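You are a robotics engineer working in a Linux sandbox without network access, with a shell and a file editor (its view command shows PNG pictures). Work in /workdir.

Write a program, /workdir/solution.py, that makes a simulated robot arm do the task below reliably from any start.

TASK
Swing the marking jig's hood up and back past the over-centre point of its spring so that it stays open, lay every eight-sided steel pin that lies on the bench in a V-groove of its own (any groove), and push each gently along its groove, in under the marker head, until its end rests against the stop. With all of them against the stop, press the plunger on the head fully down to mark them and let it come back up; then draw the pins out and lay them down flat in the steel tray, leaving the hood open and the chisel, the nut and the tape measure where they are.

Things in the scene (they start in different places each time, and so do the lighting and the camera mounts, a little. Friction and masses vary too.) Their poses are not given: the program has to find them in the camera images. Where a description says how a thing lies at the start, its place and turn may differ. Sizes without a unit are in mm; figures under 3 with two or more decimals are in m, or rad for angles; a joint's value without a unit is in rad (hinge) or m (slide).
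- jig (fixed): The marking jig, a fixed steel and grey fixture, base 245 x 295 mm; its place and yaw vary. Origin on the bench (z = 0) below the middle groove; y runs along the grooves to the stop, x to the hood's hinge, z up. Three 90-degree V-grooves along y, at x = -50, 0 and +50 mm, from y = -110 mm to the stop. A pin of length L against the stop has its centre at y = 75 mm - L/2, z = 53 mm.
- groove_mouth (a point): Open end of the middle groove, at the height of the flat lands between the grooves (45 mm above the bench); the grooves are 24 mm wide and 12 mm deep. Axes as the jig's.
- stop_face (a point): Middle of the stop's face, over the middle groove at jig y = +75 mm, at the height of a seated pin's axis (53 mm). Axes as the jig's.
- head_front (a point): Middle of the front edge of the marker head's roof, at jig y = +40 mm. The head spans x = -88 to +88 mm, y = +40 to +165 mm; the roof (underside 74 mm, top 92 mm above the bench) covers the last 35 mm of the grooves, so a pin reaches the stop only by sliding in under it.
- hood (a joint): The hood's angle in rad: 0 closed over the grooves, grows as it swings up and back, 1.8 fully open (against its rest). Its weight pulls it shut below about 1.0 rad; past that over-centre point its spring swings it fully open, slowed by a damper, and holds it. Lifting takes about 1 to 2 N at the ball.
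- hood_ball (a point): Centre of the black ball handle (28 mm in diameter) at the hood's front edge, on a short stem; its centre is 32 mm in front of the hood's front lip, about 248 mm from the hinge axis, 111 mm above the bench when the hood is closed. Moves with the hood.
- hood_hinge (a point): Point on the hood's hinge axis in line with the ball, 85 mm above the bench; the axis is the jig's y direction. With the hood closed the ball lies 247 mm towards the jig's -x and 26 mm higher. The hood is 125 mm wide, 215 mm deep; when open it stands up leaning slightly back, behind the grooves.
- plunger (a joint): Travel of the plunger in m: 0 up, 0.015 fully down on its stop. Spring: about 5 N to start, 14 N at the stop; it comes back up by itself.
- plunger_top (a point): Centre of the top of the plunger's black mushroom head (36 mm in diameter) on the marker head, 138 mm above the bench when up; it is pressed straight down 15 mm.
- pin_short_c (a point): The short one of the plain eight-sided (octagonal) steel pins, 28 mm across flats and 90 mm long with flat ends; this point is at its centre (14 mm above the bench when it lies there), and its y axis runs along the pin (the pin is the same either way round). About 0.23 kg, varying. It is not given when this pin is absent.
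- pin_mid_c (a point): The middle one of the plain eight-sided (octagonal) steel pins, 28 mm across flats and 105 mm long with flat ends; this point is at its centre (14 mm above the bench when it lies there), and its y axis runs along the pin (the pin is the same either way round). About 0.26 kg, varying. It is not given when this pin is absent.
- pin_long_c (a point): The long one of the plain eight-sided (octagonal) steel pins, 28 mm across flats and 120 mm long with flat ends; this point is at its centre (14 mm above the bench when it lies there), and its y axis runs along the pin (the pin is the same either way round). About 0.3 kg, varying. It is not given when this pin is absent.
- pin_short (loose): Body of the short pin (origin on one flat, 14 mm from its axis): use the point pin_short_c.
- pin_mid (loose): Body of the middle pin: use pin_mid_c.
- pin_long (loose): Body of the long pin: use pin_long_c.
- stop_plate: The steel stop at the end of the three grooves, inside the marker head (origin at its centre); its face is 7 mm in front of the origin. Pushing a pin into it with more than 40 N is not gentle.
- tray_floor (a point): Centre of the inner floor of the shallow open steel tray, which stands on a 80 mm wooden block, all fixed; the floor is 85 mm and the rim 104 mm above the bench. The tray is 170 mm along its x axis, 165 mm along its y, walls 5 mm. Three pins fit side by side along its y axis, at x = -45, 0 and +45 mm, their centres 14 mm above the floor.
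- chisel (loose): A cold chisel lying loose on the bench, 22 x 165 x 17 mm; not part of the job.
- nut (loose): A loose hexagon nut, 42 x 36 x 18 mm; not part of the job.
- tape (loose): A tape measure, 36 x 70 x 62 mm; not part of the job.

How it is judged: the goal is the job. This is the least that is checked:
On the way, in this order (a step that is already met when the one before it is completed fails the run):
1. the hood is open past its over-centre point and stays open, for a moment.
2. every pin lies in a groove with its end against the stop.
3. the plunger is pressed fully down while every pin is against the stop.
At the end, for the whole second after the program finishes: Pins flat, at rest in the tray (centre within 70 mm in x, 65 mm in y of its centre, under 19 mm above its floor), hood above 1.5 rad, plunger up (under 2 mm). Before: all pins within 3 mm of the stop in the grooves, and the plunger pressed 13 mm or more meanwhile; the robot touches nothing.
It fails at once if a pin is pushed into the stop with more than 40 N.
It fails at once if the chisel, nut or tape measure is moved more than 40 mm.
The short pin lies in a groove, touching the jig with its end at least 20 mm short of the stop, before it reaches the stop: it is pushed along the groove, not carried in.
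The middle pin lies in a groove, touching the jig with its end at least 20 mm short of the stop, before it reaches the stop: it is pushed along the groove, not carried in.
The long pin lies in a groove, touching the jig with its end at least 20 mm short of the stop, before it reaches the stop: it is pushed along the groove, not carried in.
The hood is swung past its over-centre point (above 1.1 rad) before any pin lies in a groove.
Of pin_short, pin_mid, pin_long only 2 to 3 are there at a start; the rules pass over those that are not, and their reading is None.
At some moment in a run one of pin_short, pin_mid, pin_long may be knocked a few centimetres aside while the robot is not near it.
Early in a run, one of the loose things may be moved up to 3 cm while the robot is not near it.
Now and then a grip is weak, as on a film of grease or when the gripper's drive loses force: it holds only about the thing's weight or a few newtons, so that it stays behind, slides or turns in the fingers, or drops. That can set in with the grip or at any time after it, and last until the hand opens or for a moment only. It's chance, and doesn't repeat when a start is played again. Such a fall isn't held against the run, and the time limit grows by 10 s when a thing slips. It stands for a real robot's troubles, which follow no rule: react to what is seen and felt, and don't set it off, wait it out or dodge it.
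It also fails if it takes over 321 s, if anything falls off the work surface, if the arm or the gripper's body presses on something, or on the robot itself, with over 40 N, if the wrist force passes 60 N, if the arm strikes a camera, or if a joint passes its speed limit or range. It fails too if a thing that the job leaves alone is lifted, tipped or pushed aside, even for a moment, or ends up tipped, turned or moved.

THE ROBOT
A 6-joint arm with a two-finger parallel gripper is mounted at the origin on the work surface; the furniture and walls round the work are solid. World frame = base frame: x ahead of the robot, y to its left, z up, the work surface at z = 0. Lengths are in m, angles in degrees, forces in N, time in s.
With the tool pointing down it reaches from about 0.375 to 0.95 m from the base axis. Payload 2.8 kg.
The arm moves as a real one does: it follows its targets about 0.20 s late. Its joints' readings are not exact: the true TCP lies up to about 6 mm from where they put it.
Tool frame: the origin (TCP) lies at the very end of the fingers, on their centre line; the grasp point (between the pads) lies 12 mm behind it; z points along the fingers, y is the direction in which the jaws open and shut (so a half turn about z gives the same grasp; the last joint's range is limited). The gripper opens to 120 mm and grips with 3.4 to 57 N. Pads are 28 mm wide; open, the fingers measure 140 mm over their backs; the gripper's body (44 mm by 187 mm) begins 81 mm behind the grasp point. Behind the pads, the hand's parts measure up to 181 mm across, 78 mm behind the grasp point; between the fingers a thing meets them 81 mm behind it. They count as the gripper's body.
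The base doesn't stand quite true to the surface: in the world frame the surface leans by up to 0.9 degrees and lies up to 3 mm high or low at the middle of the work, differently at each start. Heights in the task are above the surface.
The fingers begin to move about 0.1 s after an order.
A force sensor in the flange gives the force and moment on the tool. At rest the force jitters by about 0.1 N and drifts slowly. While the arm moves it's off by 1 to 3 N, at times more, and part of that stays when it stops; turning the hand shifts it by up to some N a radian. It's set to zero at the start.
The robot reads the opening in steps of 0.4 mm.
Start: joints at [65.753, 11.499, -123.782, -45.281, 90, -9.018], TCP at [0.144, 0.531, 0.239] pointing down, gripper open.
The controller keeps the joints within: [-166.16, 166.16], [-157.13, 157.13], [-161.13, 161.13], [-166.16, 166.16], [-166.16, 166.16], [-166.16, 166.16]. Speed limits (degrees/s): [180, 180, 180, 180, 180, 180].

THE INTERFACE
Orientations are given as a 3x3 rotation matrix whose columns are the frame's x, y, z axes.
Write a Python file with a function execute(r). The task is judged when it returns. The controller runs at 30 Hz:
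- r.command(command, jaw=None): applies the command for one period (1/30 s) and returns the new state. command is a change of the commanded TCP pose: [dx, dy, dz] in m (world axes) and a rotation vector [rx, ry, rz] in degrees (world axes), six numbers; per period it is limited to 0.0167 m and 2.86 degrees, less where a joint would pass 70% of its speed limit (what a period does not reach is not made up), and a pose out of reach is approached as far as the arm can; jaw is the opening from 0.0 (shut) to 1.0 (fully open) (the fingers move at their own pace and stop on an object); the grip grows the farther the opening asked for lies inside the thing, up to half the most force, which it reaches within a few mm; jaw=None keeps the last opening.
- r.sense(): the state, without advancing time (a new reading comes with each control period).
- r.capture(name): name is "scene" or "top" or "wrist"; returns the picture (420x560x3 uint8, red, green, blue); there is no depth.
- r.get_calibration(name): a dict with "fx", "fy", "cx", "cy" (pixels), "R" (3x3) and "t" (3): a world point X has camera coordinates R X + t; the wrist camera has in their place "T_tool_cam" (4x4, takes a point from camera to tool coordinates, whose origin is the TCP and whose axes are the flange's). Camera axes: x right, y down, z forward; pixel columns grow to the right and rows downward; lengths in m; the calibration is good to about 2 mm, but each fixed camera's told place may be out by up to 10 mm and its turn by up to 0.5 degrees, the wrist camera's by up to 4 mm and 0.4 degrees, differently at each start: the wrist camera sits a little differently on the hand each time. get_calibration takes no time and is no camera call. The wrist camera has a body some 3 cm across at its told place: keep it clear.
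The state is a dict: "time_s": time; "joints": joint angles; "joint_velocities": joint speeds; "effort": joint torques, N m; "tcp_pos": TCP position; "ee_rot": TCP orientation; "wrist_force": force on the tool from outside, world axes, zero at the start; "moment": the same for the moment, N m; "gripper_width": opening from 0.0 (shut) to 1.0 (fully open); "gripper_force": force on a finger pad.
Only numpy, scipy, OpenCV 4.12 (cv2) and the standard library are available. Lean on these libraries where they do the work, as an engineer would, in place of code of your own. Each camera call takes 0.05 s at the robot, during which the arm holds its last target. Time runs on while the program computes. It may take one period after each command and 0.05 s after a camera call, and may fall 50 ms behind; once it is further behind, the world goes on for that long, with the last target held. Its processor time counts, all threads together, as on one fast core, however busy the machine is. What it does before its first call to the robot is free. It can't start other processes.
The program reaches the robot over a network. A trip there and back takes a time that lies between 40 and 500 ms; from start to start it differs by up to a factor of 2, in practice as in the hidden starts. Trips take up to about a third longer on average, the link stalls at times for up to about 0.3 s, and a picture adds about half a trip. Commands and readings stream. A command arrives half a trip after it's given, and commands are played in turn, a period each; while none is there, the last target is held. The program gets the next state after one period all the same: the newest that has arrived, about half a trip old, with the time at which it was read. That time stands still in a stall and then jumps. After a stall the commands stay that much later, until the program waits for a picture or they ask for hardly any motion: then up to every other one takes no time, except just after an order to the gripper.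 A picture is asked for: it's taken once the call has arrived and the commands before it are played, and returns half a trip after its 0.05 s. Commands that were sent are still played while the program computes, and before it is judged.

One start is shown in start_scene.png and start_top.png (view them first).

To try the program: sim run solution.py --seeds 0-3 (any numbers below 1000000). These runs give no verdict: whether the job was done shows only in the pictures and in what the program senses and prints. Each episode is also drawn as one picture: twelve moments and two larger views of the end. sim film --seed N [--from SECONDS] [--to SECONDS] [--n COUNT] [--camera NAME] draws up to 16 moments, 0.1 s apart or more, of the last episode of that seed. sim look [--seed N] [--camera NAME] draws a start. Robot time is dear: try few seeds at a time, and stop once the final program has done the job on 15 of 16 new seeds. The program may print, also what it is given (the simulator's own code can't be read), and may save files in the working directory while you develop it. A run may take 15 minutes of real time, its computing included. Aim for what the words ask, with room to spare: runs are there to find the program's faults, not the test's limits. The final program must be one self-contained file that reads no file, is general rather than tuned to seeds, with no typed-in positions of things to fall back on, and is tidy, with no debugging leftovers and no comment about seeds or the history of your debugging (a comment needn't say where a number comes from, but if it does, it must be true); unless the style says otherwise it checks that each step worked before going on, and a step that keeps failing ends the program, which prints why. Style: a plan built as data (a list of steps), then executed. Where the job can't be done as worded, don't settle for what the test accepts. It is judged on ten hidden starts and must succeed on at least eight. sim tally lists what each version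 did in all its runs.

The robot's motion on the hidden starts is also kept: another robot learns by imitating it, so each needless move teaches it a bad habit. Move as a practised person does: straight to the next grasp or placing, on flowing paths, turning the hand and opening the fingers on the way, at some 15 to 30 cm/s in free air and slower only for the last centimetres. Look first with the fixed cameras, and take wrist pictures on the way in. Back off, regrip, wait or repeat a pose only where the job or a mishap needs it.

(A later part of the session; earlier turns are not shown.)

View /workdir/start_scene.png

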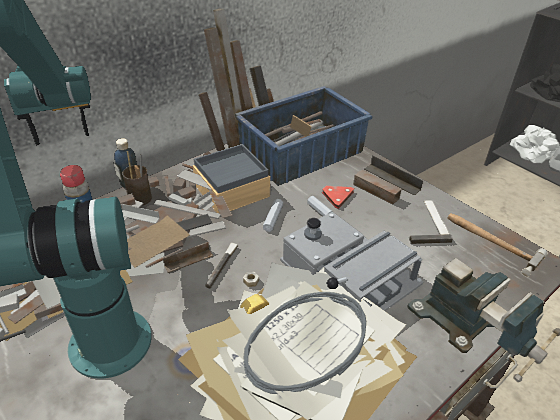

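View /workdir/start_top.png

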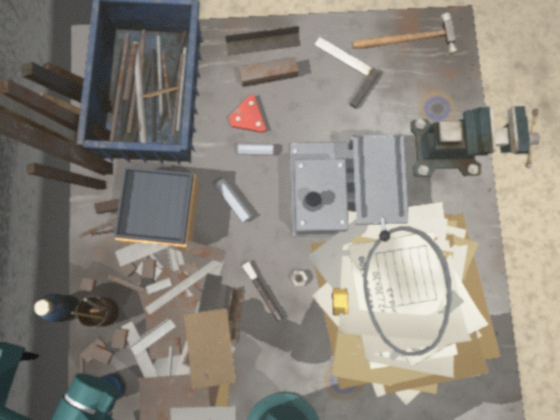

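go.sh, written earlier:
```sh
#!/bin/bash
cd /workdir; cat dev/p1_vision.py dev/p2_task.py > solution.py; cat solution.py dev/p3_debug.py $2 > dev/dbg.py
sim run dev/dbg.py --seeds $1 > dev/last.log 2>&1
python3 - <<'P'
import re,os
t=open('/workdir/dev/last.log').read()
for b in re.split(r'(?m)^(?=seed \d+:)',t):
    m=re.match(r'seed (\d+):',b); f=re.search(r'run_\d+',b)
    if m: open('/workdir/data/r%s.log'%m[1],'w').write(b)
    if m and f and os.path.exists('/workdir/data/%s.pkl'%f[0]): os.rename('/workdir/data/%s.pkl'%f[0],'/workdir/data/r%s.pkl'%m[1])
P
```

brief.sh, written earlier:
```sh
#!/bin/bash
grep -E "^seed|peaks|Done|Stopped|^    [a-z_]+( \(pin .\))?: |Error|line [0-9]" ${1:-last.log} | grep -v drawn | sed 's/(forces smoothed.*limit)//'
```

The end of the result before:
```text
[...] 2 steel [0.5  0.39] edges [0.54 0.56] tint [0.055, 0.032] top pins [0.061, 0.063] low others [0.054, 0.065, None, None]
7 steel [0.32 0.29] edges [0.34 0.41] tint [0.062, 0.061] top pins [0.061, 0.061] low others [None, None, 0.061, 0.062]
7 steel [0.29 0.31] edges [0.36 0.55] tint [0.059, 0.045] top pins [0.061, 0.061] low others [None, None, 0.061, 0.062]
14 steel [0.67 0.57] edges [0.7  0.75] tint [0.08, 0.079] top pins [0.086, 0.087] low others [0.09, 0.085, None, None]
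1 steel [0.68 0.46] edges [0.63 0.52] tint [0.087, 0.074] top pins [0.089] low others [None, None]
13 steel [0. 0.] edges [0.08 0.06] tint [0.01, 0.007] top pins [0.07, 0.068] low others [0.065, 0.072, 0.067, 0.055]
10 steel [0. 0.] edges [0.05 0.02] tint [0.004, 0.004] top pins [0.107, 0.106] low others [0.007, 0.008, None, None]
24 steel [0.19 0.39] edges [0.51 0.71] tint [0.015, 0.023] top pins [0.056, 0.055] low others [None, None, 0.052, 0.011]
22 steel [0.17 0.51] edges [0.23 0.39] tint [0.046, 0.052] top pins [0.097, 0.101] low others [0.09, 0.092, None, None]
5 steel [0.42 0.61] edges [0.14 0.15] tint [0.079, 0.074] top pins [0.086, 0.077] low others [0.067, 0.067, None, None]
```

```bash
cd /workdir/dev && cat > e12.py <<'E'
from ed import *
v('def steel_seen(view, length, poses):','def steel_seen(view, length, poses, tint):')
v('''has the colour of steel, as a share''','''has the tint of steel, as a share''')
v('np.clip((view.blueness.take(pixel) - 0.03) / 0.02, 0, 1)','np.clip((view.blueness.take(pixel) / tint - 0.55) / 0.3, 0, 1)')
v.block('def find_covered_pin','def separate(','''def find_covered_pin(views, guesses, lengths, tint):
    """The level pose, near one of the guesses, that best explains the bits of steel and of edges that show."""
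    def steel(length, poses):
        return np.mean([steel_seen(view, length, poses, tint) for view in views], 0)

    def best(length, poses, tolerance):
        edges = np.mean([view.match(pin_edges(length), poses, tolerance) for view in views], 0)
        scores = 0.7 * edges + 0.3 * steel(length, poses)
        return Sighting(scores.max(), poses[scores.argmax()], length)

    shares, rough = steel(lengths[0], guesses), []
    while len(rough) < 3 and shares.max() > 0.06:
        T = guesses[shares.argmax()]
        shares[np.linalg.norm(guesses[:, :3, 3] - T[:3, 3], axis=1) < 0.035] = 0
        near = T @ nudges(span(24, 6), span(16, 4), yaw=span(30, 5))
        T = near[steel(lengths[-1], near).argmax()]
        rough.append(best(lengths[0], T @ nudges(span(24, 6), span(6, 3), yaw=span(9, 3)), 4))
    if not rough:
        return Sighting(0, guesses[0], lengths[0])
    near = max(rough, key=by_score).pose @ nudges(span(21, 3), span(2, 2), yaw=span(2, 2))
    _, T, length = max((best(length, near, 3) for length in lengths), key=by_score)
    return best(length, T @ nudges(span(2, 2), span(3, 1.5), span(3, 3), yaw=span(2, 2)), 3)


''')
t('''guesses[self.on_free_bench(guesses[:, :3, 3])], lengths)''','''guesses[self.on_free_bench(guesses[:, :3, 3])], lengths, self.tint)''')
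t('''        self.pins.sort(key=''','''        tints = [top.blueness.take(top.pixel(top.project(apply(pin.pose, axis_points(0.07))))).max() for pin in self.pins]
        self.tint = max(np.mean(tints), 0.045) if tints else 0.06  # how blue the pins look in this light
        self.pins.sort(key=''')
t('CLEARLY_SEEN, PARTLY_SEEN = 0.5, 0.2','CLEARLY_SEEN, PARTLY_SEEN = 0.5, 0.3')
e=Ed('t11.py')
e("        def view(i):","        sc.tint=Scene(tv).tint\n        def view(i):")
E
python3 e12.py; python3 t12.py | grep second
```

```text
6 0.49 [361. 224.  13.  76.] 0.09 0.32    second: 0.00
6 0.41 [548. 137.  11.  76.] 0.09 0.26    second: 0.22
2 0.54 [380. 211.  14.  93.] 0.105 0.29    second: 0.00
7 0.38 [358. 223.  15. 141.] 0.09 0.25    second: 0.00
14 0.67 [434. 157.   9. 171.] 0.09 0.25    second: 0.00
1 0.54 [388. 170.  13.  25.] 0.09 0.25    second: 0.00
13 0.00 [321. 266.  11.  -4.] 0.09 0.04    second: 0.00
10 0.00 [328.  58.  13.   6.] 0.09 0.04    second: 0.00
24 0.52 [410. 160.  11.  10.] 0.105 0.24    second: 0.00
22 0.00 [334.  63.  14.   2.] 0.09 0.04    second: 0.00
5 0.27 [332. 176.  17. 160.] 0.09 0.24    second: 0.29
```

```bash
cd /workdir/dev && sed -i 's/PARTLY_SEEN = 0.5, 0.3$/PARTLY_SEEN = 0.5, 0.32/' p2_task.py; python3 bump.py 2 89.9 91.3 2; python3 bump.py 2 71.2 72.6 3; python3 show.py 2 69 96
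```

View /workdir/pics/z.png

```text
90.00 [522.1 305.5 157.7] [ -0.3   0.6 -97.7] F [-2.3 -0.2 -1.5] M [-0.2 -0.1  0.1] w 28 g 28 
90.07 [522.1 305.7 157.6] [ -0.3   0.6 -97.7] F [-2.1  0.3 -1.7] M [-0.3  0.   0.1] w 28 g 28 
90.13 [522.  305.9 157.5] [ -0.3   0.6 -97.7] F [-1.7  0.6 -2.4] M [-0.3 -0.1 -0.1] w 28 g 28 
90.20 [522.  306.  157.4] [ -0.3   0.6 -97.7] F [-1.7  1.1 -1.7] M [-0.3 -0.1 -0.1] w 28 g 28 
90.27 [521.7 306.  156.5] [ -0.4   0.5 -97.7] F [-2.5  1.3 -1.6] M [-0.4 -0.2 -0.1] w 28 g 28 
90.33 [521.2 305.9 154. ] [ -0.5   0.4 -97.7] F [-3.3  0.3 -1.8] M [-0.5  0.3  0. ] w 28 g 28 
90.40 [522.1 306.4 150.6] [ -0.4   0.5 -97.7] F [-1.9  0.8 -1.4] M [-0.4  0.2 -0.1] w 28 g 28 
90.47 [524.  307.2 146.7] [ -0.2   0.6 -97.7] F [-0.8  1.5 -1.2] M [-0.3 -0.1 -0.1] w 28 g 28 
90.53 [524.9 307.7 140.7] [ -0.1   0.7 -97.7] F [-1.2  1.1 -0.1] M [ 0.1 -0.5 -0.1] w 28 g 28 
90.60 [523.8 307.3 132.9] [ -0.2   0.6 -97.7] F [-2.2  0.2 -1.2] M [-0.3 -0.  -0. ] w 28 g 28 
90.67 [522.6 306.9 125.6] [ -0.4   0.5 -97.7] F [-1.7  0.5 -2.5] M [-0.5  0.2  0. ] w 28 g 28 
90.73 [522.4 306.9 120. ] [ -0.3   0.5 -97.7] F [-2.9  0.1 -0.1] M [-1.2  2.6 -0.3] w 28 g 28 
90.80 [522.6 307.1 115.4] [ -0.3   0.6 -97.7] F [-2.4  1.2  0. ] M [-0.3  0.6 -0. ] w 28 g 28 
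90.87 [523.6 307.4 112. ] [ -0.    0.7 -97.7] F [-2.2  0.7  7.3] M [-1.3 -2.2 -0.4] w 28 g 29 
90.93 [527.3 307.9 111.7] [  0.6   0.8 -97.7] F [-9.1 -4.  24.6] M [-11.4  10.9  -0.3] w 28 g 33 
91.00 [530.4 307.5 111.4] [  1.3   0.8 -97.7] F [-12.5  -9.2  36.6] M [-21.3  16.8  -0.8] w 28 g 35 
91.07 [532.6 307.3 111.2] [  1.7   0.8 -97.7] F [-15.9 -11.2  46.8] M [-27.5  19.8  -1.3] w 28 g 37 
91.13 [532.8 307.2 111.2] [  1.8   0.8 -97.7] F [-10.2  -9.3  39.5] M [-23.2   9.7  -1.2] w 28 g 37 
91.20 [532.1 307.3 111.4] [  1.6   0.9 -97.7] F [ 1.  -3.  18.8] M [ -9.3 -11.4  -1.1] w 28 g 37 
91.27 [529.9 307.6 111.7] [  1.2   0.8 -97.7] F [-1.7 -2.  13.2] M [-7.7 -6.1 -1.1] w 28 g 35 
71.28 [569.2 310.   93.9] [ -0.1   0.7 -97.7] F [-2.4  0.9 -0.2] M [-0.4  0.5 -0. ] w 28 g 28 
71.38 [569.2 310.   93.8] [ -0.1   0.7 -97.7] F [-3.4  0.7  3.3] M [-1.1  2.  -0.1] w 28 g 28 
71.47 [569.4 310.1  93.8] [ -0.    0.7 -97.7] F [-4.1  0.8  5.9] M [-1.7  3.1 -0.1] w 28 g 28 
71.58 [569.6 310.1  93.8] [  0.    0.7 -97.7] F [-3.6  0.4  6.9] M [-1.6  2.7 -0. ] w 28 g 28 
71.67 [568.  309.5  92. ] [ -0.2   0.6 -97.7] F [-2.8  1.5  0.3] M [-0.5  0.2 -0.2] w 33 g 0 
71.78 [568.4 309.7  92.6] [ -0.2   0.6 -97.7] F [-1.5  1.5  1. ] M [ 0.  -0.2 -0.1] w 34 g 0 
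71.88 [568.1 309.6  92.3] [ -0.2   0.6 -97.7] F [-2.6  0.8  0.4] M [-0.1 -0.   0. ] w 34 g 0 
71.97 [567.8 309.4  92.1] [ -0.3   0.6 -97.7] F [-1.8  1.4  0.6] M [-0.  -0.1 -0. ] w 34 g 0 
72.08 [566.3 308.8  91.7] [ -0.6   0.4 -97.7] F [-1.   1.4 -0.8] M [ 0.  -0.7  0.1] w 34 g 0 
72.17 [566.4 308.9  98.7] [ -0.5   0.4 -97.7] F [-1.9  0.7  0.8] M [-0.1 -0.1 -0. ] w 34 g 0 
72.28 [566.1 308.8 110.6] [ -0.5   0.4 -97.7] F [-1.6  0.8 -0.1] M [-0.2 -0.2 -0.2] w 34 g 0 J38
72.38 [566.3 307.4 124.9] [ -0.4   0.5 -97.6] F [-2.   1.8  1.8] M [ 0.2 -0.1 -0.1] w 34 g 0 
72.47 [569.1 301.4 138.7] [ -0.2   0.6 -97.5] F [-2.5  2.7 -0.2] M [ 0.3  0.3 -0.1] w 36 g 0 
72.58 [574.3 287.5 149.6] [  0.1   0.8 -97.6] F [-2.1  2.9  0.5] M [ 0.4 -0.4 -0.2] w 38 g 0
```

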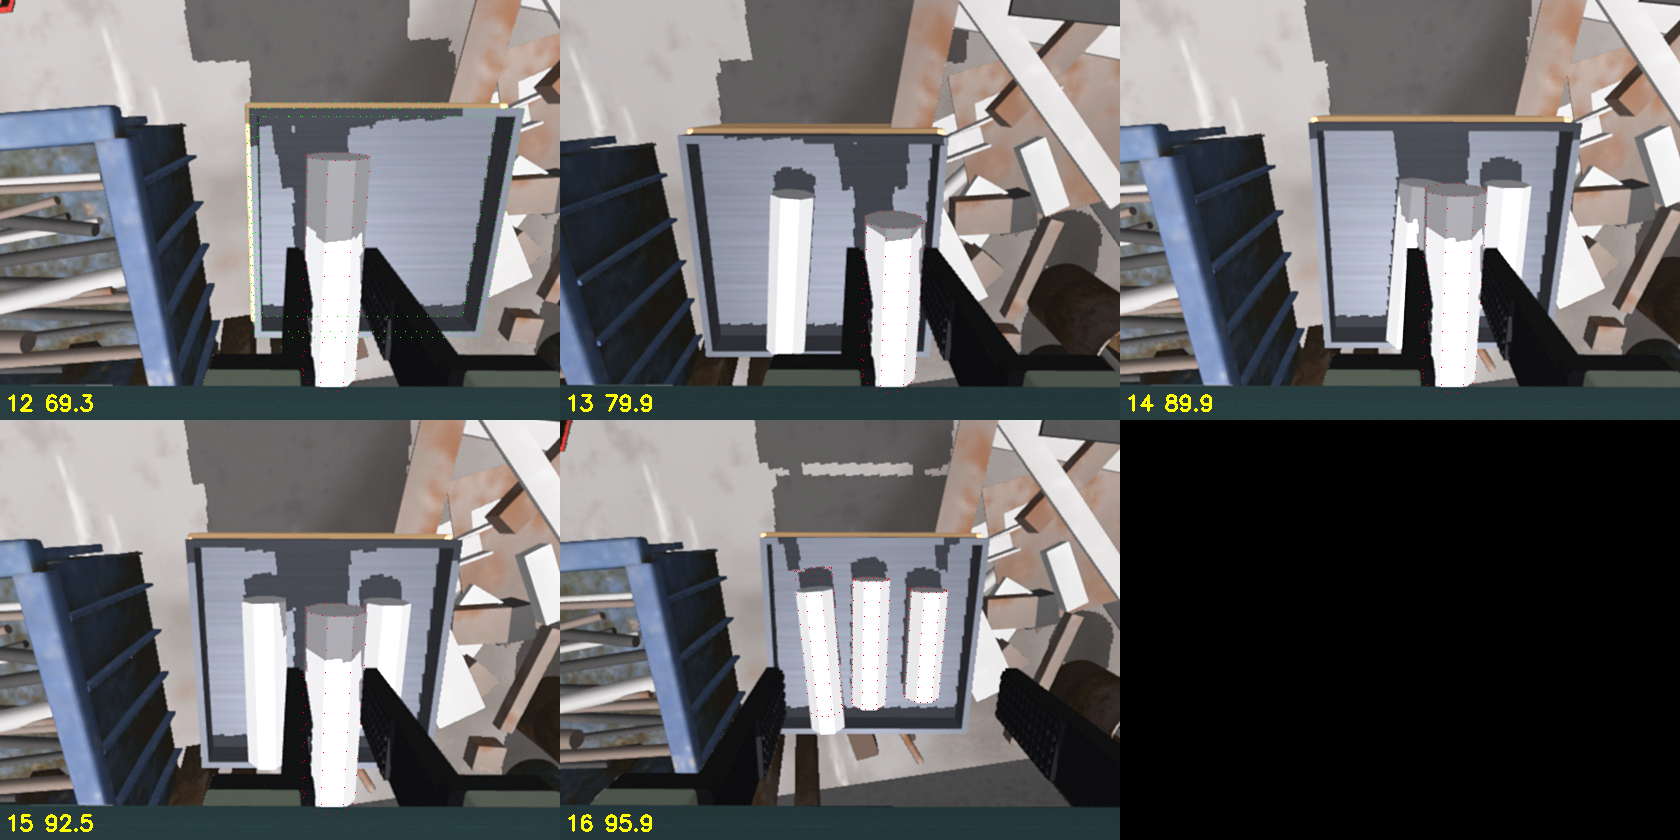

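```bash
cd /workdir/dev && cp ../data/r2.pkl ../data/r902.pkl && cat > e13.py <<'E'
from ed import *
v('''MOUTH_BOX =''','''HEAD_WALLS = mm((-88, 75, 0), (88, 165, 92)), mm((-88, 40, 0), (-76, 75, 92)), mm((76, 40, 0), (88, 75, 92))
MOUTH_BOX =''')
t('(BASE_BOX, BLOCK_BOX, HEAD_BOX, PLUNGER_BOX, HINGE_BOX)','(BASE_BOX, BLOCK_BOX, ROOF_BOX, *HEAD_WALLS, PLUNGER_BOX, HINGE_BOX)')
t('''    known: str = "roughly"  # or "exactly", "covered" (partly seen under the scrap), "held", "lost"''',
'''    known: str = "roughly"  # or "exactly", "as left" (not seen since), "covered" (by the scrap), "held", "lost"''')
t('''    laid: bool = False  # whether it has been laid in the tray
''','')
t.block('    def in_tray(self','    def facing','''    def at_stop(self, pin):
        end = local(self.jig, pin.pose[:3, 3])[1] + pin.length / 2
        return pin.known == "exactly" and pin.measured and self.groove_of(pin) is not None and end > STOP_Y - 0.005

    def in_tray(self, pin):
        """Whether the pin is known to lie flat between the tray's walls."""
        ends = local(self.tray, apply(pin.pose, axis_points(pin.length)[[0, -1]])) - (0, 0, TRAY_FLOOR_Z + PIN_RADIUS)
        return (pin.known == "exactly" and abs(ends[:, :2]).max() < 0.082
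                and abs(ends[:, 2].mean()) < 0.006 and np.ptp(ends[:, 2]) < 0.012)

    def only(self, view, pin):
        """The view without the other pins, and without the grooves' mouths, which look like pins' ends."""
        return view.without([apply(self.jig, box_corners(MOUTH_BOX)),
                             *(apply(other.pose, box_corners(other.box)) for other in self.others(pin)
                               if other.known not in ("held", "lost"))])

    def sight_again(self, view, pin):
        """A sighting of a pin where it was left or, if that is clearly better, where a knock has put it."""
        view, length, groove = self.only(view, pin), pin.length, self.groove_of(pin)
        if groove is not None:
            view.cover(apply(self.jig, box_corners(ROOF_BOX)))
        here = best_sighting([view], length, pin.pose @ nudges(span(6, 2), span(4, 2)), (3, 2, 2, 0.3, 1, 2))
        moved = []
        if groove is not None and here.score < 0.7:
            moved += find_pins_in_grooves(view, self.jig, [groove], [length])
        if here.score < (0.7 if groove is None else 0.35):
            moved += find_pins([view], pin.pose[:3, 3] + 0.004 * UP, 0.07, [length], self.resting(pin), 3, fallen=True)
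        return max([here, *(s for s in moved if s.score > max(CLEARLY_SEEN, here.score + 0.15))], key=by_score)

    def place_in_tray(self, pin, opening):
        """The first place, side by side with the others, that has room for pin and fingers; and whether one has."""
        yaw = min((-180, -90, 0, 90), key=lambda a: abs(heading(self.tray) + a - heading(self.jig) + 90))
        across = (*((45, -45, 0) if len(self.pins) > 2 else (28, -28)), *span(60, 4))
        places = self.tray @ pose(rotation=turn("z", yaw)) @ nudges(y=across, z=[(TRAY_FLOOR_Z + PIN_RADIUS) / MM])
        outline = surface_points(pin.box * (1, 1, 0), 0.01)
        fingers = apply(np.linalg.inv(pin.hand_for(np.eye(4))), outline)
        room = self.room(places, outline, self.others(pin))
        both = np.minimum(room, self.room(places @ pin.hand_for(np.eye(4)), hand_points(opening), self.others(pin)))
        roomy = both.max() > 0.001
        return places[np.argmax(both > 0.001) if roomy else room.argmax()], roomy

''')
t('''        fingers = apply(np.linalg.inv(pin.hand_for(np.eye(4))), outline)
''','')
t('''        view = self.arm.look()
        view.cover(apply(scene.jig, box_corners(MOUTH_BOX)))  # a groove's mouth looks like a pin's end
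        for other in scene.others(pin):
            view.cover(apply(other.pose, box_corners(other.box)))
''','''        view = scene.only(self.arm.look(), pin)
''')
t.block('    def locate(self, pin):','    def take(','''    def check_groove(self, pin, view):
        """Follows a pin that has been knocked since it was left in its groove. One out of sight counts as there."""
        left, (score, T, _) = pin.pose, self.scene.sight_again(view, pin)
        if score > CLEARLY_SEEN and distance(T, left) > 0.01:
            pin.pose = T
            if self.scene.groove_of(pin) is None and not self.look_closely(pin, view):
                pin.pose = left
        pin.known = "exactly"

    def locate(self, pin):
        """Makes sure of a pin's place, on the way to it."""
        if pin.known == "lost":
            self.search(pin)
        elif pin.known == "as left":
            self.travel(hand_at(self.scene.jig, (pin.groove, ROOF_Y - 0.005, 0.155), -90), NARROW)
            self.check_groove(pin, self.arm.look())
        elif pin.known == "roughly" and not self.look_closely(pin):
            pin.known = "lost"
            raise Mishap("the pin is not where it was")

''')
t('''    def take(self, index):''','    def take(self, pin):')
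t('''        arm, scene, pin = self.arm, self.scene, self.scene.pins[index]
        if pin.known == "held":
            return
        self.locate(pin)
''','''        arm, scene = self.arm, self.scene
        if pin.known == "held":
            return
''')
t('''        seated, height = scene.groove_of(pin) is not None, local(scene.jig, pin.pose[:3, 3])[2]
''','''        on_block = box_distance(BLOCK_BOX, local(scene.jig, pin.pose[:3, 3])) < 0.02
        height = local(scene.jig, pin.pose[:3, 3])[2]
''')
t('0.09 if seated else','0.09 if on_block else')
t('if seated and under_roof','if on_block and under_roof')
t.block('    def lay(self','    def longest','''    def lay(self, pin, place, floor, opening, wary=False):
        """Lowers the held pin to place by feel and lets go; floor is the level the fingertips could touch.

        A wary hand feels its way from the height of another pin's top.
        """
        arm, up = self.arm, self.scene.jig[:3, 2]
        goal = pin.hand_for(place)
        tips = local(place, apply(goal, mm((-14, 0, 0), (14, 0, 0))))[:, 2].min()
        goal = shifted(goal, up * max(floor - tips, 0))
        hanging = abs((goal @ pin.grip)[:3, 0] @ up) * pin.length / 2
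        last, speed = mm(30, 8) if wary else mm(3, 4)
        zero = arm.force
        arm.follow([Waypoint(shifted(goal, up * (0.035 + hanging)), 0.17),
                    Waypoint(shifted(goal, up * (last + hanging)), 0.07),
                    Waypoint(shifted(goal, up * last), 0.025)], holding=True)
        contact = arm.feel(-up, speed, last + 0.011, 4.5, zero)
        arm.check_hold()
        arm.set_opening(opening, lambda: arm.opening > opening - 2 * MM)
        pin.pose, pin.known = place, "exactly"
        if contact is None or (contact - goal[:3, 3]) @ up > 0.006:
            pin.known = "lost"
            raise Mishap("the pin did not come to rest where it should")

''')
t('''    def lay_in_groove(self, index):
        """Lays the pin in a free groove."""
        scene, pin = self.scene, self.scene.pins[index]
        laid = scene.pins[:index]
''','''    def lay_in_groove(self, pin):
        """Lays the pin in a free groove."""
        scene = self.scene
        laid = [other for other in scene.others(pin) if scene.groove_of(other) is not None]
''')
t('def push_to_stop(self, index):','def push_to_stop(self, pin):')
t('''        arm, scene, pin = self.arm, self.scene, self.scene.pins[index]
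''','''        arm, scene = self.arm, self.scene
''')
t('''    def mark(self):''','''    def check_grooves(self):
        """A look on the way to the plunger: the pins that were pushed in earlier must still be at the stop."""
        self.travel(hand_at(self.scene.jig, PLUNGER + mm(0, -65, 25), -90))
        view = self.arm.look()
        for pin in self.scene.pins:
            self.check_groove(pin, view)
            if not self.scene.at_stop(pin):
                raise Mishap("a pin is no longer against the stop")

    def mark(self):''')
t.block('    def draw_out(','# ---------------------------------------------------------------- the plan','''    def lay_in_tray(self, pin):
        """Lays the pin beside those that are in the tray already, wherever a knock may have put them."""
        scene, opening = self.scene, 34 * MM
        place, _ = scene.place_in_tray(pin, opening)
        self.travel(shifted(pin.hand_for(place), 0.065 * UP), held=pin)
        view, laid = self.look_at_held(pin), list(filter(scene.in_tray, scene.pins))
        if not laid:
            guesses = scene.tray @ nudges(span(14, 2), span(14, 2), span(4, 2))
            tray, match = align(view, TRAY, guesses, (4, 4, 3, 0.3, 0.3, 1))
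            if match < 0.4:
                raise Mishap("the wrist camera does not show the tray")
            scene.tray = tray
        in_sight = True
        for other in laid:
            score, T, _ = scene.sight_again(view, other)
            if score > CLEARLY_SEEN and distance(T, other.pose) > 0.008:
                other.pose = T
            in_sight &= score > PARTLY_SEEN
        first_choice, (place, roomy) = place, scene.place_in_tray(pin, opening)
        if distance(place, first_choice) > 0.02:
            self.travel(shifted(pin.hand_for(place), 0.065 * UP), held=pin)
        for other in scene.others(pin):
            if scene.groove_of(other) is not None:
                other.known = "as left"
        self.lay(pin, place, -PIN_RADIUS, opening, wary=not (roomy and in_sight))
        self.leave_upwards(0.145)

    def inspect(self):
        """A last look, with the hand lifted clear: every pin flat in the tray, the hood still open."""
        arm, scene = self.arm, self.scene
        last = self.departure[-1].pose if self.departure else arm.target
        self.travel(pose(scene.at_height(scene.tray[:3, 3], 0.2), last[:3, :3]), 0.11)
        view = arm.look()
        for pin in scene.pins:
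            score, pin.pose, _ = scene.sight_again(view, pin)
            if score < CLEARLY_SEEN or not scene.in_tray(pin):
                pin.known = "lost"
        if not all(map(scene.in_tray, scene.pins)):
            raise Mishap("a pin does not lie flat in the tray")
        if hood_angle(arm.look_from_above(), scene.jig_from_above) < 1.5:
            raise Mishap("the hood is no longer open")


''')
t.block('# pin: which pin the step',None,'''# back: how many steps to go back after a mishap;
# pin: which pin the step is for (it is passed over if there are not that many);
# unless: a test of the pin that makes the step needless.
Step = namedtuple("Step", "action back pin unless", defaults=(0, None, None))
ATTEMPTS = 5


def for_each_pin(actions, unless):
    return [Step(action, back, pin, unless) for pin in range(3) for back, action in enumerate(actions)]


def build_plan(pins_in_sight):
    loading = for_each_pin([Job.locate, Job.take, Job.lay_in_groove, Job.push_to_stop], Scene.at_stop)
    unloading = for_each_pin([Job.locate, Job.take, Job.lay_in_tray], Scene.in_tray)
    return [Step(Job.survey_jig), Step(Job.open_hood), *[Step(Job.find_covered_pins)] * (pins_in_sight < 3),
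            *loading, Step(Job.check_grooves, back=len(loading)), Step(Job.mark),
            *unloading, Step(Job.inspect, back=len(unloading))]


def execute(r):
    try:
        job = Job(r)
    except Mishap as mishap:
        print(f"Stopped before moving: {mishap}.")
        return
    pins = job.scene.pins
    plan, failures, at = build_plan(len(pins)), Counter(), 0
    while at < len(plan):
        action, back, pin, unless = plan[at]
        try:
            if pin is None:
                action(job)
            elif pin < len(pins) and not unless(job.scene, pins[pin]):
                action(job, pins[pin])
            at += 1
        except Mishap as mishap:
            failures[at] += 1
            print(f"{action.__name__}{'' if pin is None else f' (pin {pin + 1})'}: {mishap}.")
            if failures[at] == ATTEMPTS:
                print(f"Stopped: this step failed {ATTEMPTS} times.")
                return
            job.recover()
            at -= back
    print(f"Done: {len(pins)} pins marked and laid in the tray.")
''')
p=Ed('p3_debug.py')
p("take draw_out lay","take check_grooves lay")
p("say(n,'done',a if n!='search' else '')","say(n,'done')")
p("wrap(G,'hood_angle'","""def a_again(r,t,s,view,pin):
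    LOG['ev'].append((len(LOG['pics'])-1,view.camera,'pin',r.length,r.pose)); say('  again %.2f'%r.score,desc(np.linalg.inv(pin.pose)@r.pose),'cpu %.2f'%t)
wrap(Scene,'sight_again',a_again)
wrap(G,'hood_angle'""")
E
python3 e13.py; ./go.sh 2,6,9,5; ./brief.sh;  grep -h "^seed\|again\|init\|pins 2" last.log | cut -c1-150
```

```text
seed 2: ran (212.47 s, 39.48 s of it while the program computed)
  peaks : {'wrist_N': 44.59, 'joint_speed': 0.52}
    lay_in_tray (pin 3): the hand met something on its way.
    inspect: a pin does not lie flat in the tray.
    inspect: a pin does not lie flat in the tray.
    locate (pin 1): the pin cannot be found.
    take (pin 1): there is no room for the fingers beside the pin.
    locate (pin 1): the pin cannot be found.
    locate (pin 1): the pin cannot be found.
    inspect: a pin does not lie flat in the tray.
    Done: 3 pins marked and laid in the tray.
seed 6: ran (100.82 s, 2.52 s of it while the program computed)
  peaks : {'wrist_N': 28.74, 'joint_speed': 0.44}
    Done: 3 pins marked and laid in the tray.
seed 9: ran (98.07 s, 2.31 s of it while the program computed)
  peaks : {'wrist_N': 29.41, 'joint_speed': 0.36}
    Done: 3 pins marked and laid in the tray.
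seed 5: ran (72.18 s, 2.12 s of it while the program computed)
  peaks : {'wrist_N': 27.26, 'joint_speed': 0.37}
    Done: 2 pins marked and laid in the tray.
seed 2: ran (212.47 s, 39.48 s of it while the program computed)
       0.0 init 2 cpu 1.08
      14.3   pins 2 0.52 [377.8 213.1  13.2   0.3  -0.7  91.8] 105 cpu 0.31
      56.6   again 0.39 [ 0.2 -0.7  0.2  0.  -0.   0.4] cpu 0.12
      56.6   again 0.52 [ 0.4 -1.8  0.  -0.   0.6  0.5] cpu 0.10
      56.6   again 0.26 [ 0.5 -1.1  0.  -0.   0.   0.2] cpu 0.29
      74.1   again 0.56 [ 2.6  0.1 -0.5 -0.   0.3  0.3] cpu 0.14
      80.2   again 0.26 [-0.1 -2.   0.7  0.   0.4 -0.1] cpu 0.21
      88.2   again 0.50 [ 2.3  0.  -0.5 -0.1  0.5  0.2] cpu 0.10
      94.1   again 0.34 [-0.2  3.5 -0.4  0.   0.2 -1.5] cpu 0.11
      94.1   again 0.54 [-1.2  1.5  0.3  0.   0.3  0.2] cpu 0.16
      96.9   again 0.52 [ 27.3 -13.    5.1   0.   -0.2 179.4] cpu 0.28
      96.9   again 0.53 [-1.1  1.3  0.3  0.   0.3  0. ] cpu 0.15
     103.7   again 0.50 [ 4.2 -2.   0.2  0.   0.   1. ] cpu 0.31
     103.7   again 0.67 [-0.3 -3.7  1.7 -0.   0.2 -0.7] cpu 0.28
     103.7   again 0.75 [-1.2  2.1  1.7 -0.   0.4  0.1] cpu 0.07
     111.4   pins 2 0.52 [556.6 312.4  94.   -0.6  -2.   82.5] 120 cpu 0.10
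     112.5   again 0.41 [ 0.4  0.7  0.8 -0.  -0.   0.9] cpu 0.25
     112.5   again 0.65 [ 1.1 -0.5  0.5 -0.  -0.1  0. ] cpu 0.24
     112.5   again 0.72 [ 1.1 -0.7  0.8 -0.   0.   0.1] cpu 0.06
     122.6   pins 2 0.00 [321.8 241.6  14.6   0.8  -0.2  -7.4] 120 cpu 0.03
     140.9   pins 2 0.62 [558.4 326.1 103.6   1.   -7.   82.7] 120 cpu 0.22
     145.5   pins 2 0.35 [565.2 324.9 100.6   1.9  -6.7  83. ] 120 cpu 0.20
     151.6   pins 2 0.00 [321.8 241.6  14.6   0.8  -0.2  -7.4] 120 cpu 0.04
     170.8   pins 2 0.41 [565.5 325.6 100.2   2.3  -7.   83.1] 120 cpu 0.20
     176.9   pins 2 0.00 [321.8 241.6  14.6   0.8  -0.2  -7.4] 120 cpu 0.04
     181.3   pins 2 0.30 [545.8 237.9 104.4   1.7   8.2  -0. ] 120 cpu 0.18
     186.2   pins 2 0.25 [547.2 -38.5 111.3   0.    0.5  -0.8] 120 cpu 0.35
     203.2   pins 2 0.51 [556.7 311.5  92.3  -1.5  -1.2  83.2] 120 cpu 0.20
     204.4   again 0.47 [-0.6  1.1  0.6 -0.  -0.1 -0.1] cpu 0.18
     204.4   again 0.67 [ 0.1  0.   0.1 -0.  -0.1  0. ] cpu 0.22
     204.4   again 0.69 [ 0.1 -0.   0.1 -0.   0.  -0.1] cpu 0.21
     209.0   pins 2 0.52 [558.3 325.  101.   -0.7  -5.6  82.2] 120 cpu 0.13
     210.2   again 0.64 [ 2.2  1.   0.1 -0.  -0.4  0.7] cpu 0.22
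     210.2   again 0.69 [-0.5  0.1  0.  -0.   0.  -0. ] cpu 0.20
     210.2   again 0.69 [-0.5  0.1 -0.2 -0.  -0.1  0.2] cpu 0.16
seed 6: ran (100.82 s, 2.52 s of it while the program computed)
       0.0 init 2 cpu 0.88
      14.4   pins 2 0.49 [362.3 222.2  13.5   0.4   0.4  79.1] 90 cpu 0.39
      59.3   again 0.63 [ 0.1 -1.6  0.6  0.  -0.   0.4] cpu 0.10
      59.3   again 0.43 [-0.2 -1.9 -0.  -0.   0.   0.3] cpu 0.08
      59.3   again 0.53 [-0.1 -2.3 -0.2 -0.   0.2  0.1] cpu 0.08
      77.2   again 0.65 [ 0.5 -0.3 -0.3 -0.1  0.7  0.2] cpu 0.18
      83.4   again 0.76 [-0.4  0.7  1.2  0.   0.1 -0.1] cpu 0.01
      88.6   again 0.63 [ 1.7 -0.3 -0.2 -0.   0.3  0.4] cpu 0.13
      94.7   again 0.70 [-0.   1.5  1.   0.1  0.3 -0.2] cpu 0.01
      94.7   again 0.50 [-0.7  1.7  0.6 -0.  -0.  -0. ] cpu 0.25
      98.8   again 0.77 [ 0.1  2.   1.9  0.   0.1 -0.2] cpu 0.07
      98.8   again 0.75 [-0.5  2.5  2.1 -0.   0.2 -0.4] cpu 0.08
      98.8   again 0.77 [-0.8  2.4  1.1 -0.1  0.5 -0.3] cpu 0.09
seed 9: ran (98.07 s, 2.31 s of it while the program computed)
       0.0 init 3 cpu 0.67
      54.8   again 0.73 [ 1.7 -1.2 -0.1 -0.   0.   0.3] cpu 0.08
      54.8   again 0.56 [-1.1 -0.1  0.1  0.   0.  -0.1] cpu 0.08
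      54.8   again 0.65 [ 1.4 -0.4 -0.1 -0.   0.  -0.1] cpu 0.08
      73.2   again 0.68 [ 0.3  0.1 -0.6 -0.1  0.1  0.1] cpu 0.19
      79.5   again 0.77 [-0.5  1.1  0.9  0.   0.1 -0.3] cpu 0.01
      85.2   again 0.76 [ 2.8  0.5 -0.7 -0.1  0.1  0. ] cpu 0.14
      91.6   again 0.81 [-0.4  1.2  1.   0.1  0.3 -0.5] cpu 0.01
      91.6   again 0.52 [ 6.   1.8  0.8 -0.   0.1  0. ] cpu 0.12
      95.7   again 0.67 [ 0.3  2.2  1.7  0.1  0.2 -0.5] cpu 0.55
      95.7   again 0.75 [ 0.3  2.6  1.8 -0.   0.1  0.1] cpu 0.09
      95.7   again 0.80 [ 0.3  2.3  1.7 -0.   0.1 -0.1] cpu 0.09
seed 5: ran (72.18 s, 2.12 s of it while the program computed)
       0.0 init 2 cpu 0.93
      14.1   pins 2 0.32 [347.2 174.4  13.3   0.2  -0.3  68.4] 120 cpu 0.36
      43.4   again 0.32 [ 3.5  0.5  0.6  0.  -0.1  0.1] cpu 0.26
      43.4   again 0.30 [ 0.4  0.6  0.9 -0.   0.   0.4] cpu 0.23
      60.4   again -0.01 [ 3.6  0.4  0.3 -0.  -0.1  0.1] cpu 0.25
      66.5   again 0.55 [-0.7  1.4  0.9  0.  -0.  -0.1] cpu 0.15
      70.3   again 0.84 [ 0.   3.3  1.6  0.   0.2 -0.1] cpu 0.07
      70.3   again 0.87 [-2.1  3.7  2.2 -0.  -0.2  0.1] cpu 0.07
seed 2 drawn, picture: /workdir/pics/film_101_2.png
seed 5 drawn, picture: /workdir/pics/film_101_5.png
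seed 6 drawn, picture: /workdir/pics/film_101_6.png
seed 9 drawn, picture: /workdir/pics/film_101_9.png
```

```bash
cd /workdir/dev && python3 show.py 2 66 113; grep -v "held\|route" ../data/r2.log | awk '$1>88 && $1<112' | cut -c1-150; python3 bump.py 2 71.3 72 6
```

View /workdir/pics/z.png

```bash
cd /workdir && sim film --seed 2 --from 70.5 --to 80 --n 16 --camera top
```

```text
      88.2   pins 1 0.53 [ 561.6 -176.2   49.3   -0.4    0.8  -97.3] 105 cpu 0.01
      88.2   again 0.50 [ 2.3  0.  -0.5 -0.1  0.5  0.2] cpu 0.10
      88.2   grasp (array([ 8.,  0., -5.,  0.,  0.,  0.]), np.float64(0.038)) cpu 0.01
      90.3 take done
      94.1   grip [-6.8 -0.1 -5.1  0.9  0.4 -0.1]
      94.1   pins 1 0.21 [554.4 328.6 105.7  -4.1 -16.3  81.2] 120 cpu 0.10
      94.1   again 0.34 [-0.2  3.5 -0.4  0.   0.2 -1.5] cpu 0.11
      94.1   again 0.54 [-1.2  1.5  0.3  0.   0.3  0.2] cpu 0.16
      96.0 take done
      96.9   grip [-6.6  0.  -4.9  0.3  0.3 -0.2]
      96.9   pins 1 0.52 [550.6 283.2 102.7   0.3  -0.8  81.7] 120 cpu 0.26
      96.9   again 0.52 [ 27.3 -13.    5.1   0.   -0.2 179.4] cpu 0.28
      96.9   pins 1 0.47 [478.  322.6  94.4  -0.4  -0.8  82.4] 90 cpu 0.14
      96.9   again 0.53 [-1.1  1.3  0.3  0.   0.3  0. ] cpu 0.15
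     102.1   feel ('tray', array([-7.2, -6.2, 94.9])) [-3.7 -0.1  4.2]
     102.4 lay_in_tray done
     103.7   pins 1 0.46 [566.2 327.1 102.4  -1.6  -8.4  83.5] 120 cpu 0.17
     103.7   again 0.50 [ 4.2 -2.   0.2  0.   0.   1. ] cpu 0.31
     103.7   pins 1 0.61 [474.6 321.1 101.4   1.6  -0.8  81.5] 90; 0.09 [443.8 361.6 110.2   0.7  -5.7  69.5] 90 cpu 0.20
     103.7   again 0.67 [-0.3 -3.7  1.7 -0.   0.2 -0.7] cpu 0.28
     103.7   again 0.75 [-1.2  2.1  1.7 -0.   0.4  0.1] cpu 0.07
     105.3   pins 1 0.36 [565.2 323.6  99.6   1.1  -7.1  83.2] 120 cpu 0.46
     108.2   pins 1 0.20 [404.1 298.    9.6  -1.2  -0.3  84. ] 120 cpu 1.24
     108.2   pins 1 0.42 [557.5 324.5  99.7  -3.6  -6.4  83.7] 120 cpu 0.38
     108.2   grasp None cpu 0.76
     111.4   align CRATE [650.6 212.4  -1.7   0.7   0.3  -3.8] 0.48 cpu 0.07
     111.4   pins 2 0.52 [556.6 312.4  94.   -0.6  -2.   82.5] 120 cpu 0.10
     111.4 search done
71.33 [568.1 308.6  93.4] [ -0.2   0.6 -97.7] F [-2.8  0.9 -0.8] M [-0.5  0.4 -0.1] w 33 g 0 
71.53 [567.9 308.6  93.4] [ -0.2   0.6 -97.7] F [-1.7  1.   0.1] M [-0.1  0.1 -0.1] w 34 g 0 
71.72 [566.2 307.8  94.1] [ -0.5   0.4 -97.7] F [-1.8  0.9 -1.1] M [-0.4 -0.2 -0.1] w 34 g 0 
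71.92 [565.9 307.8 115.7] [ -0.4   0.4 -97.6] F [-2.3  1.  -0.6] M [-0.1 -0.3 -0. ] w 34 g 0
```

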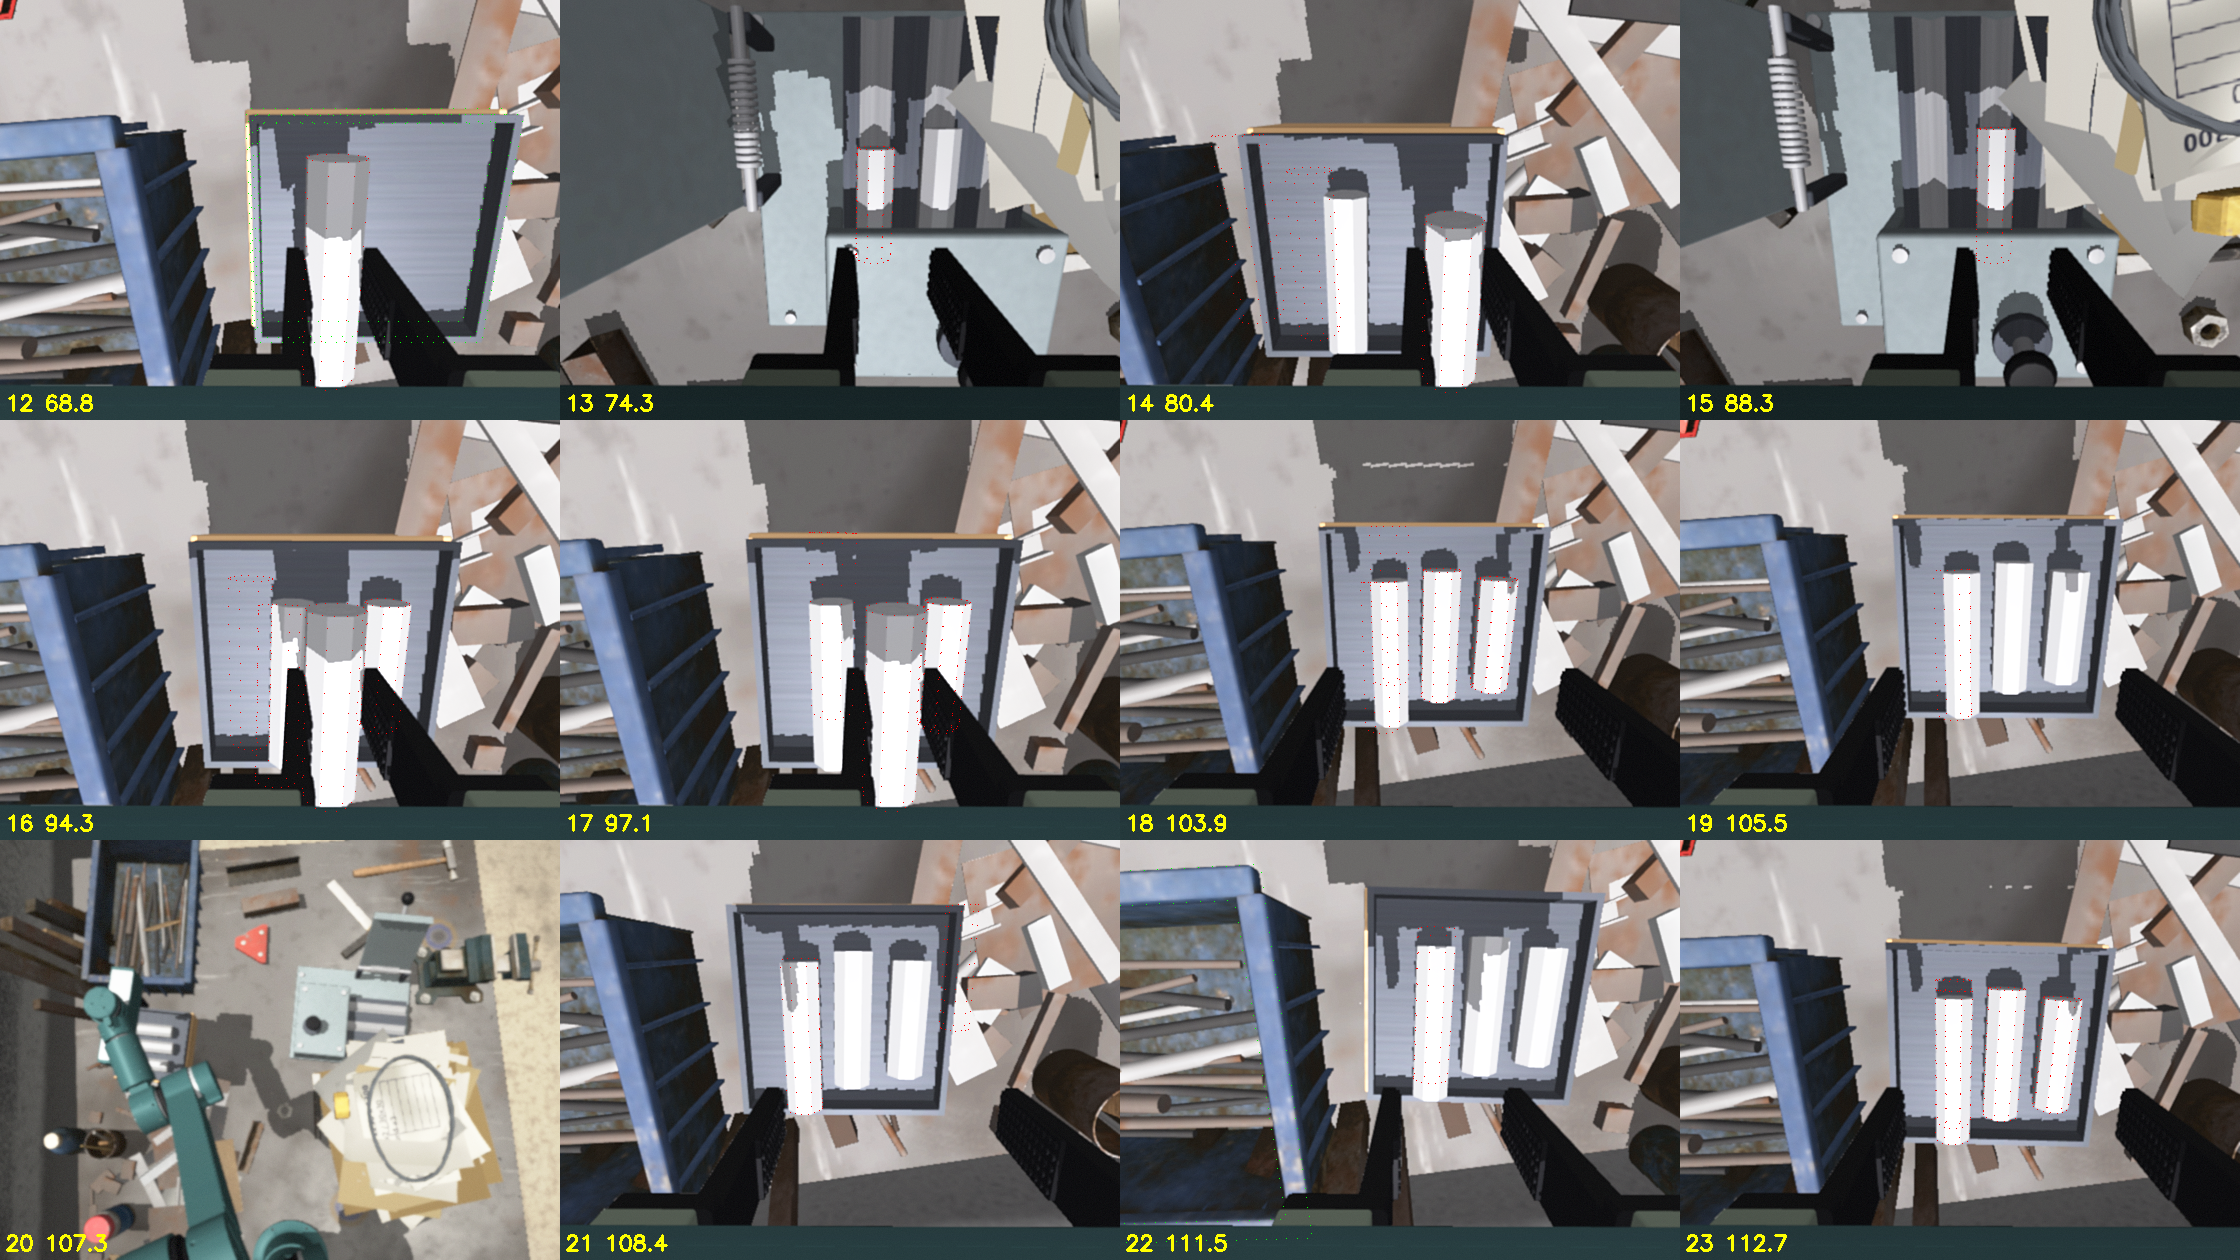

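```text
picture: /workdir/pics/part_1_2.png
```

View /workdir/pics/part_1_2.png

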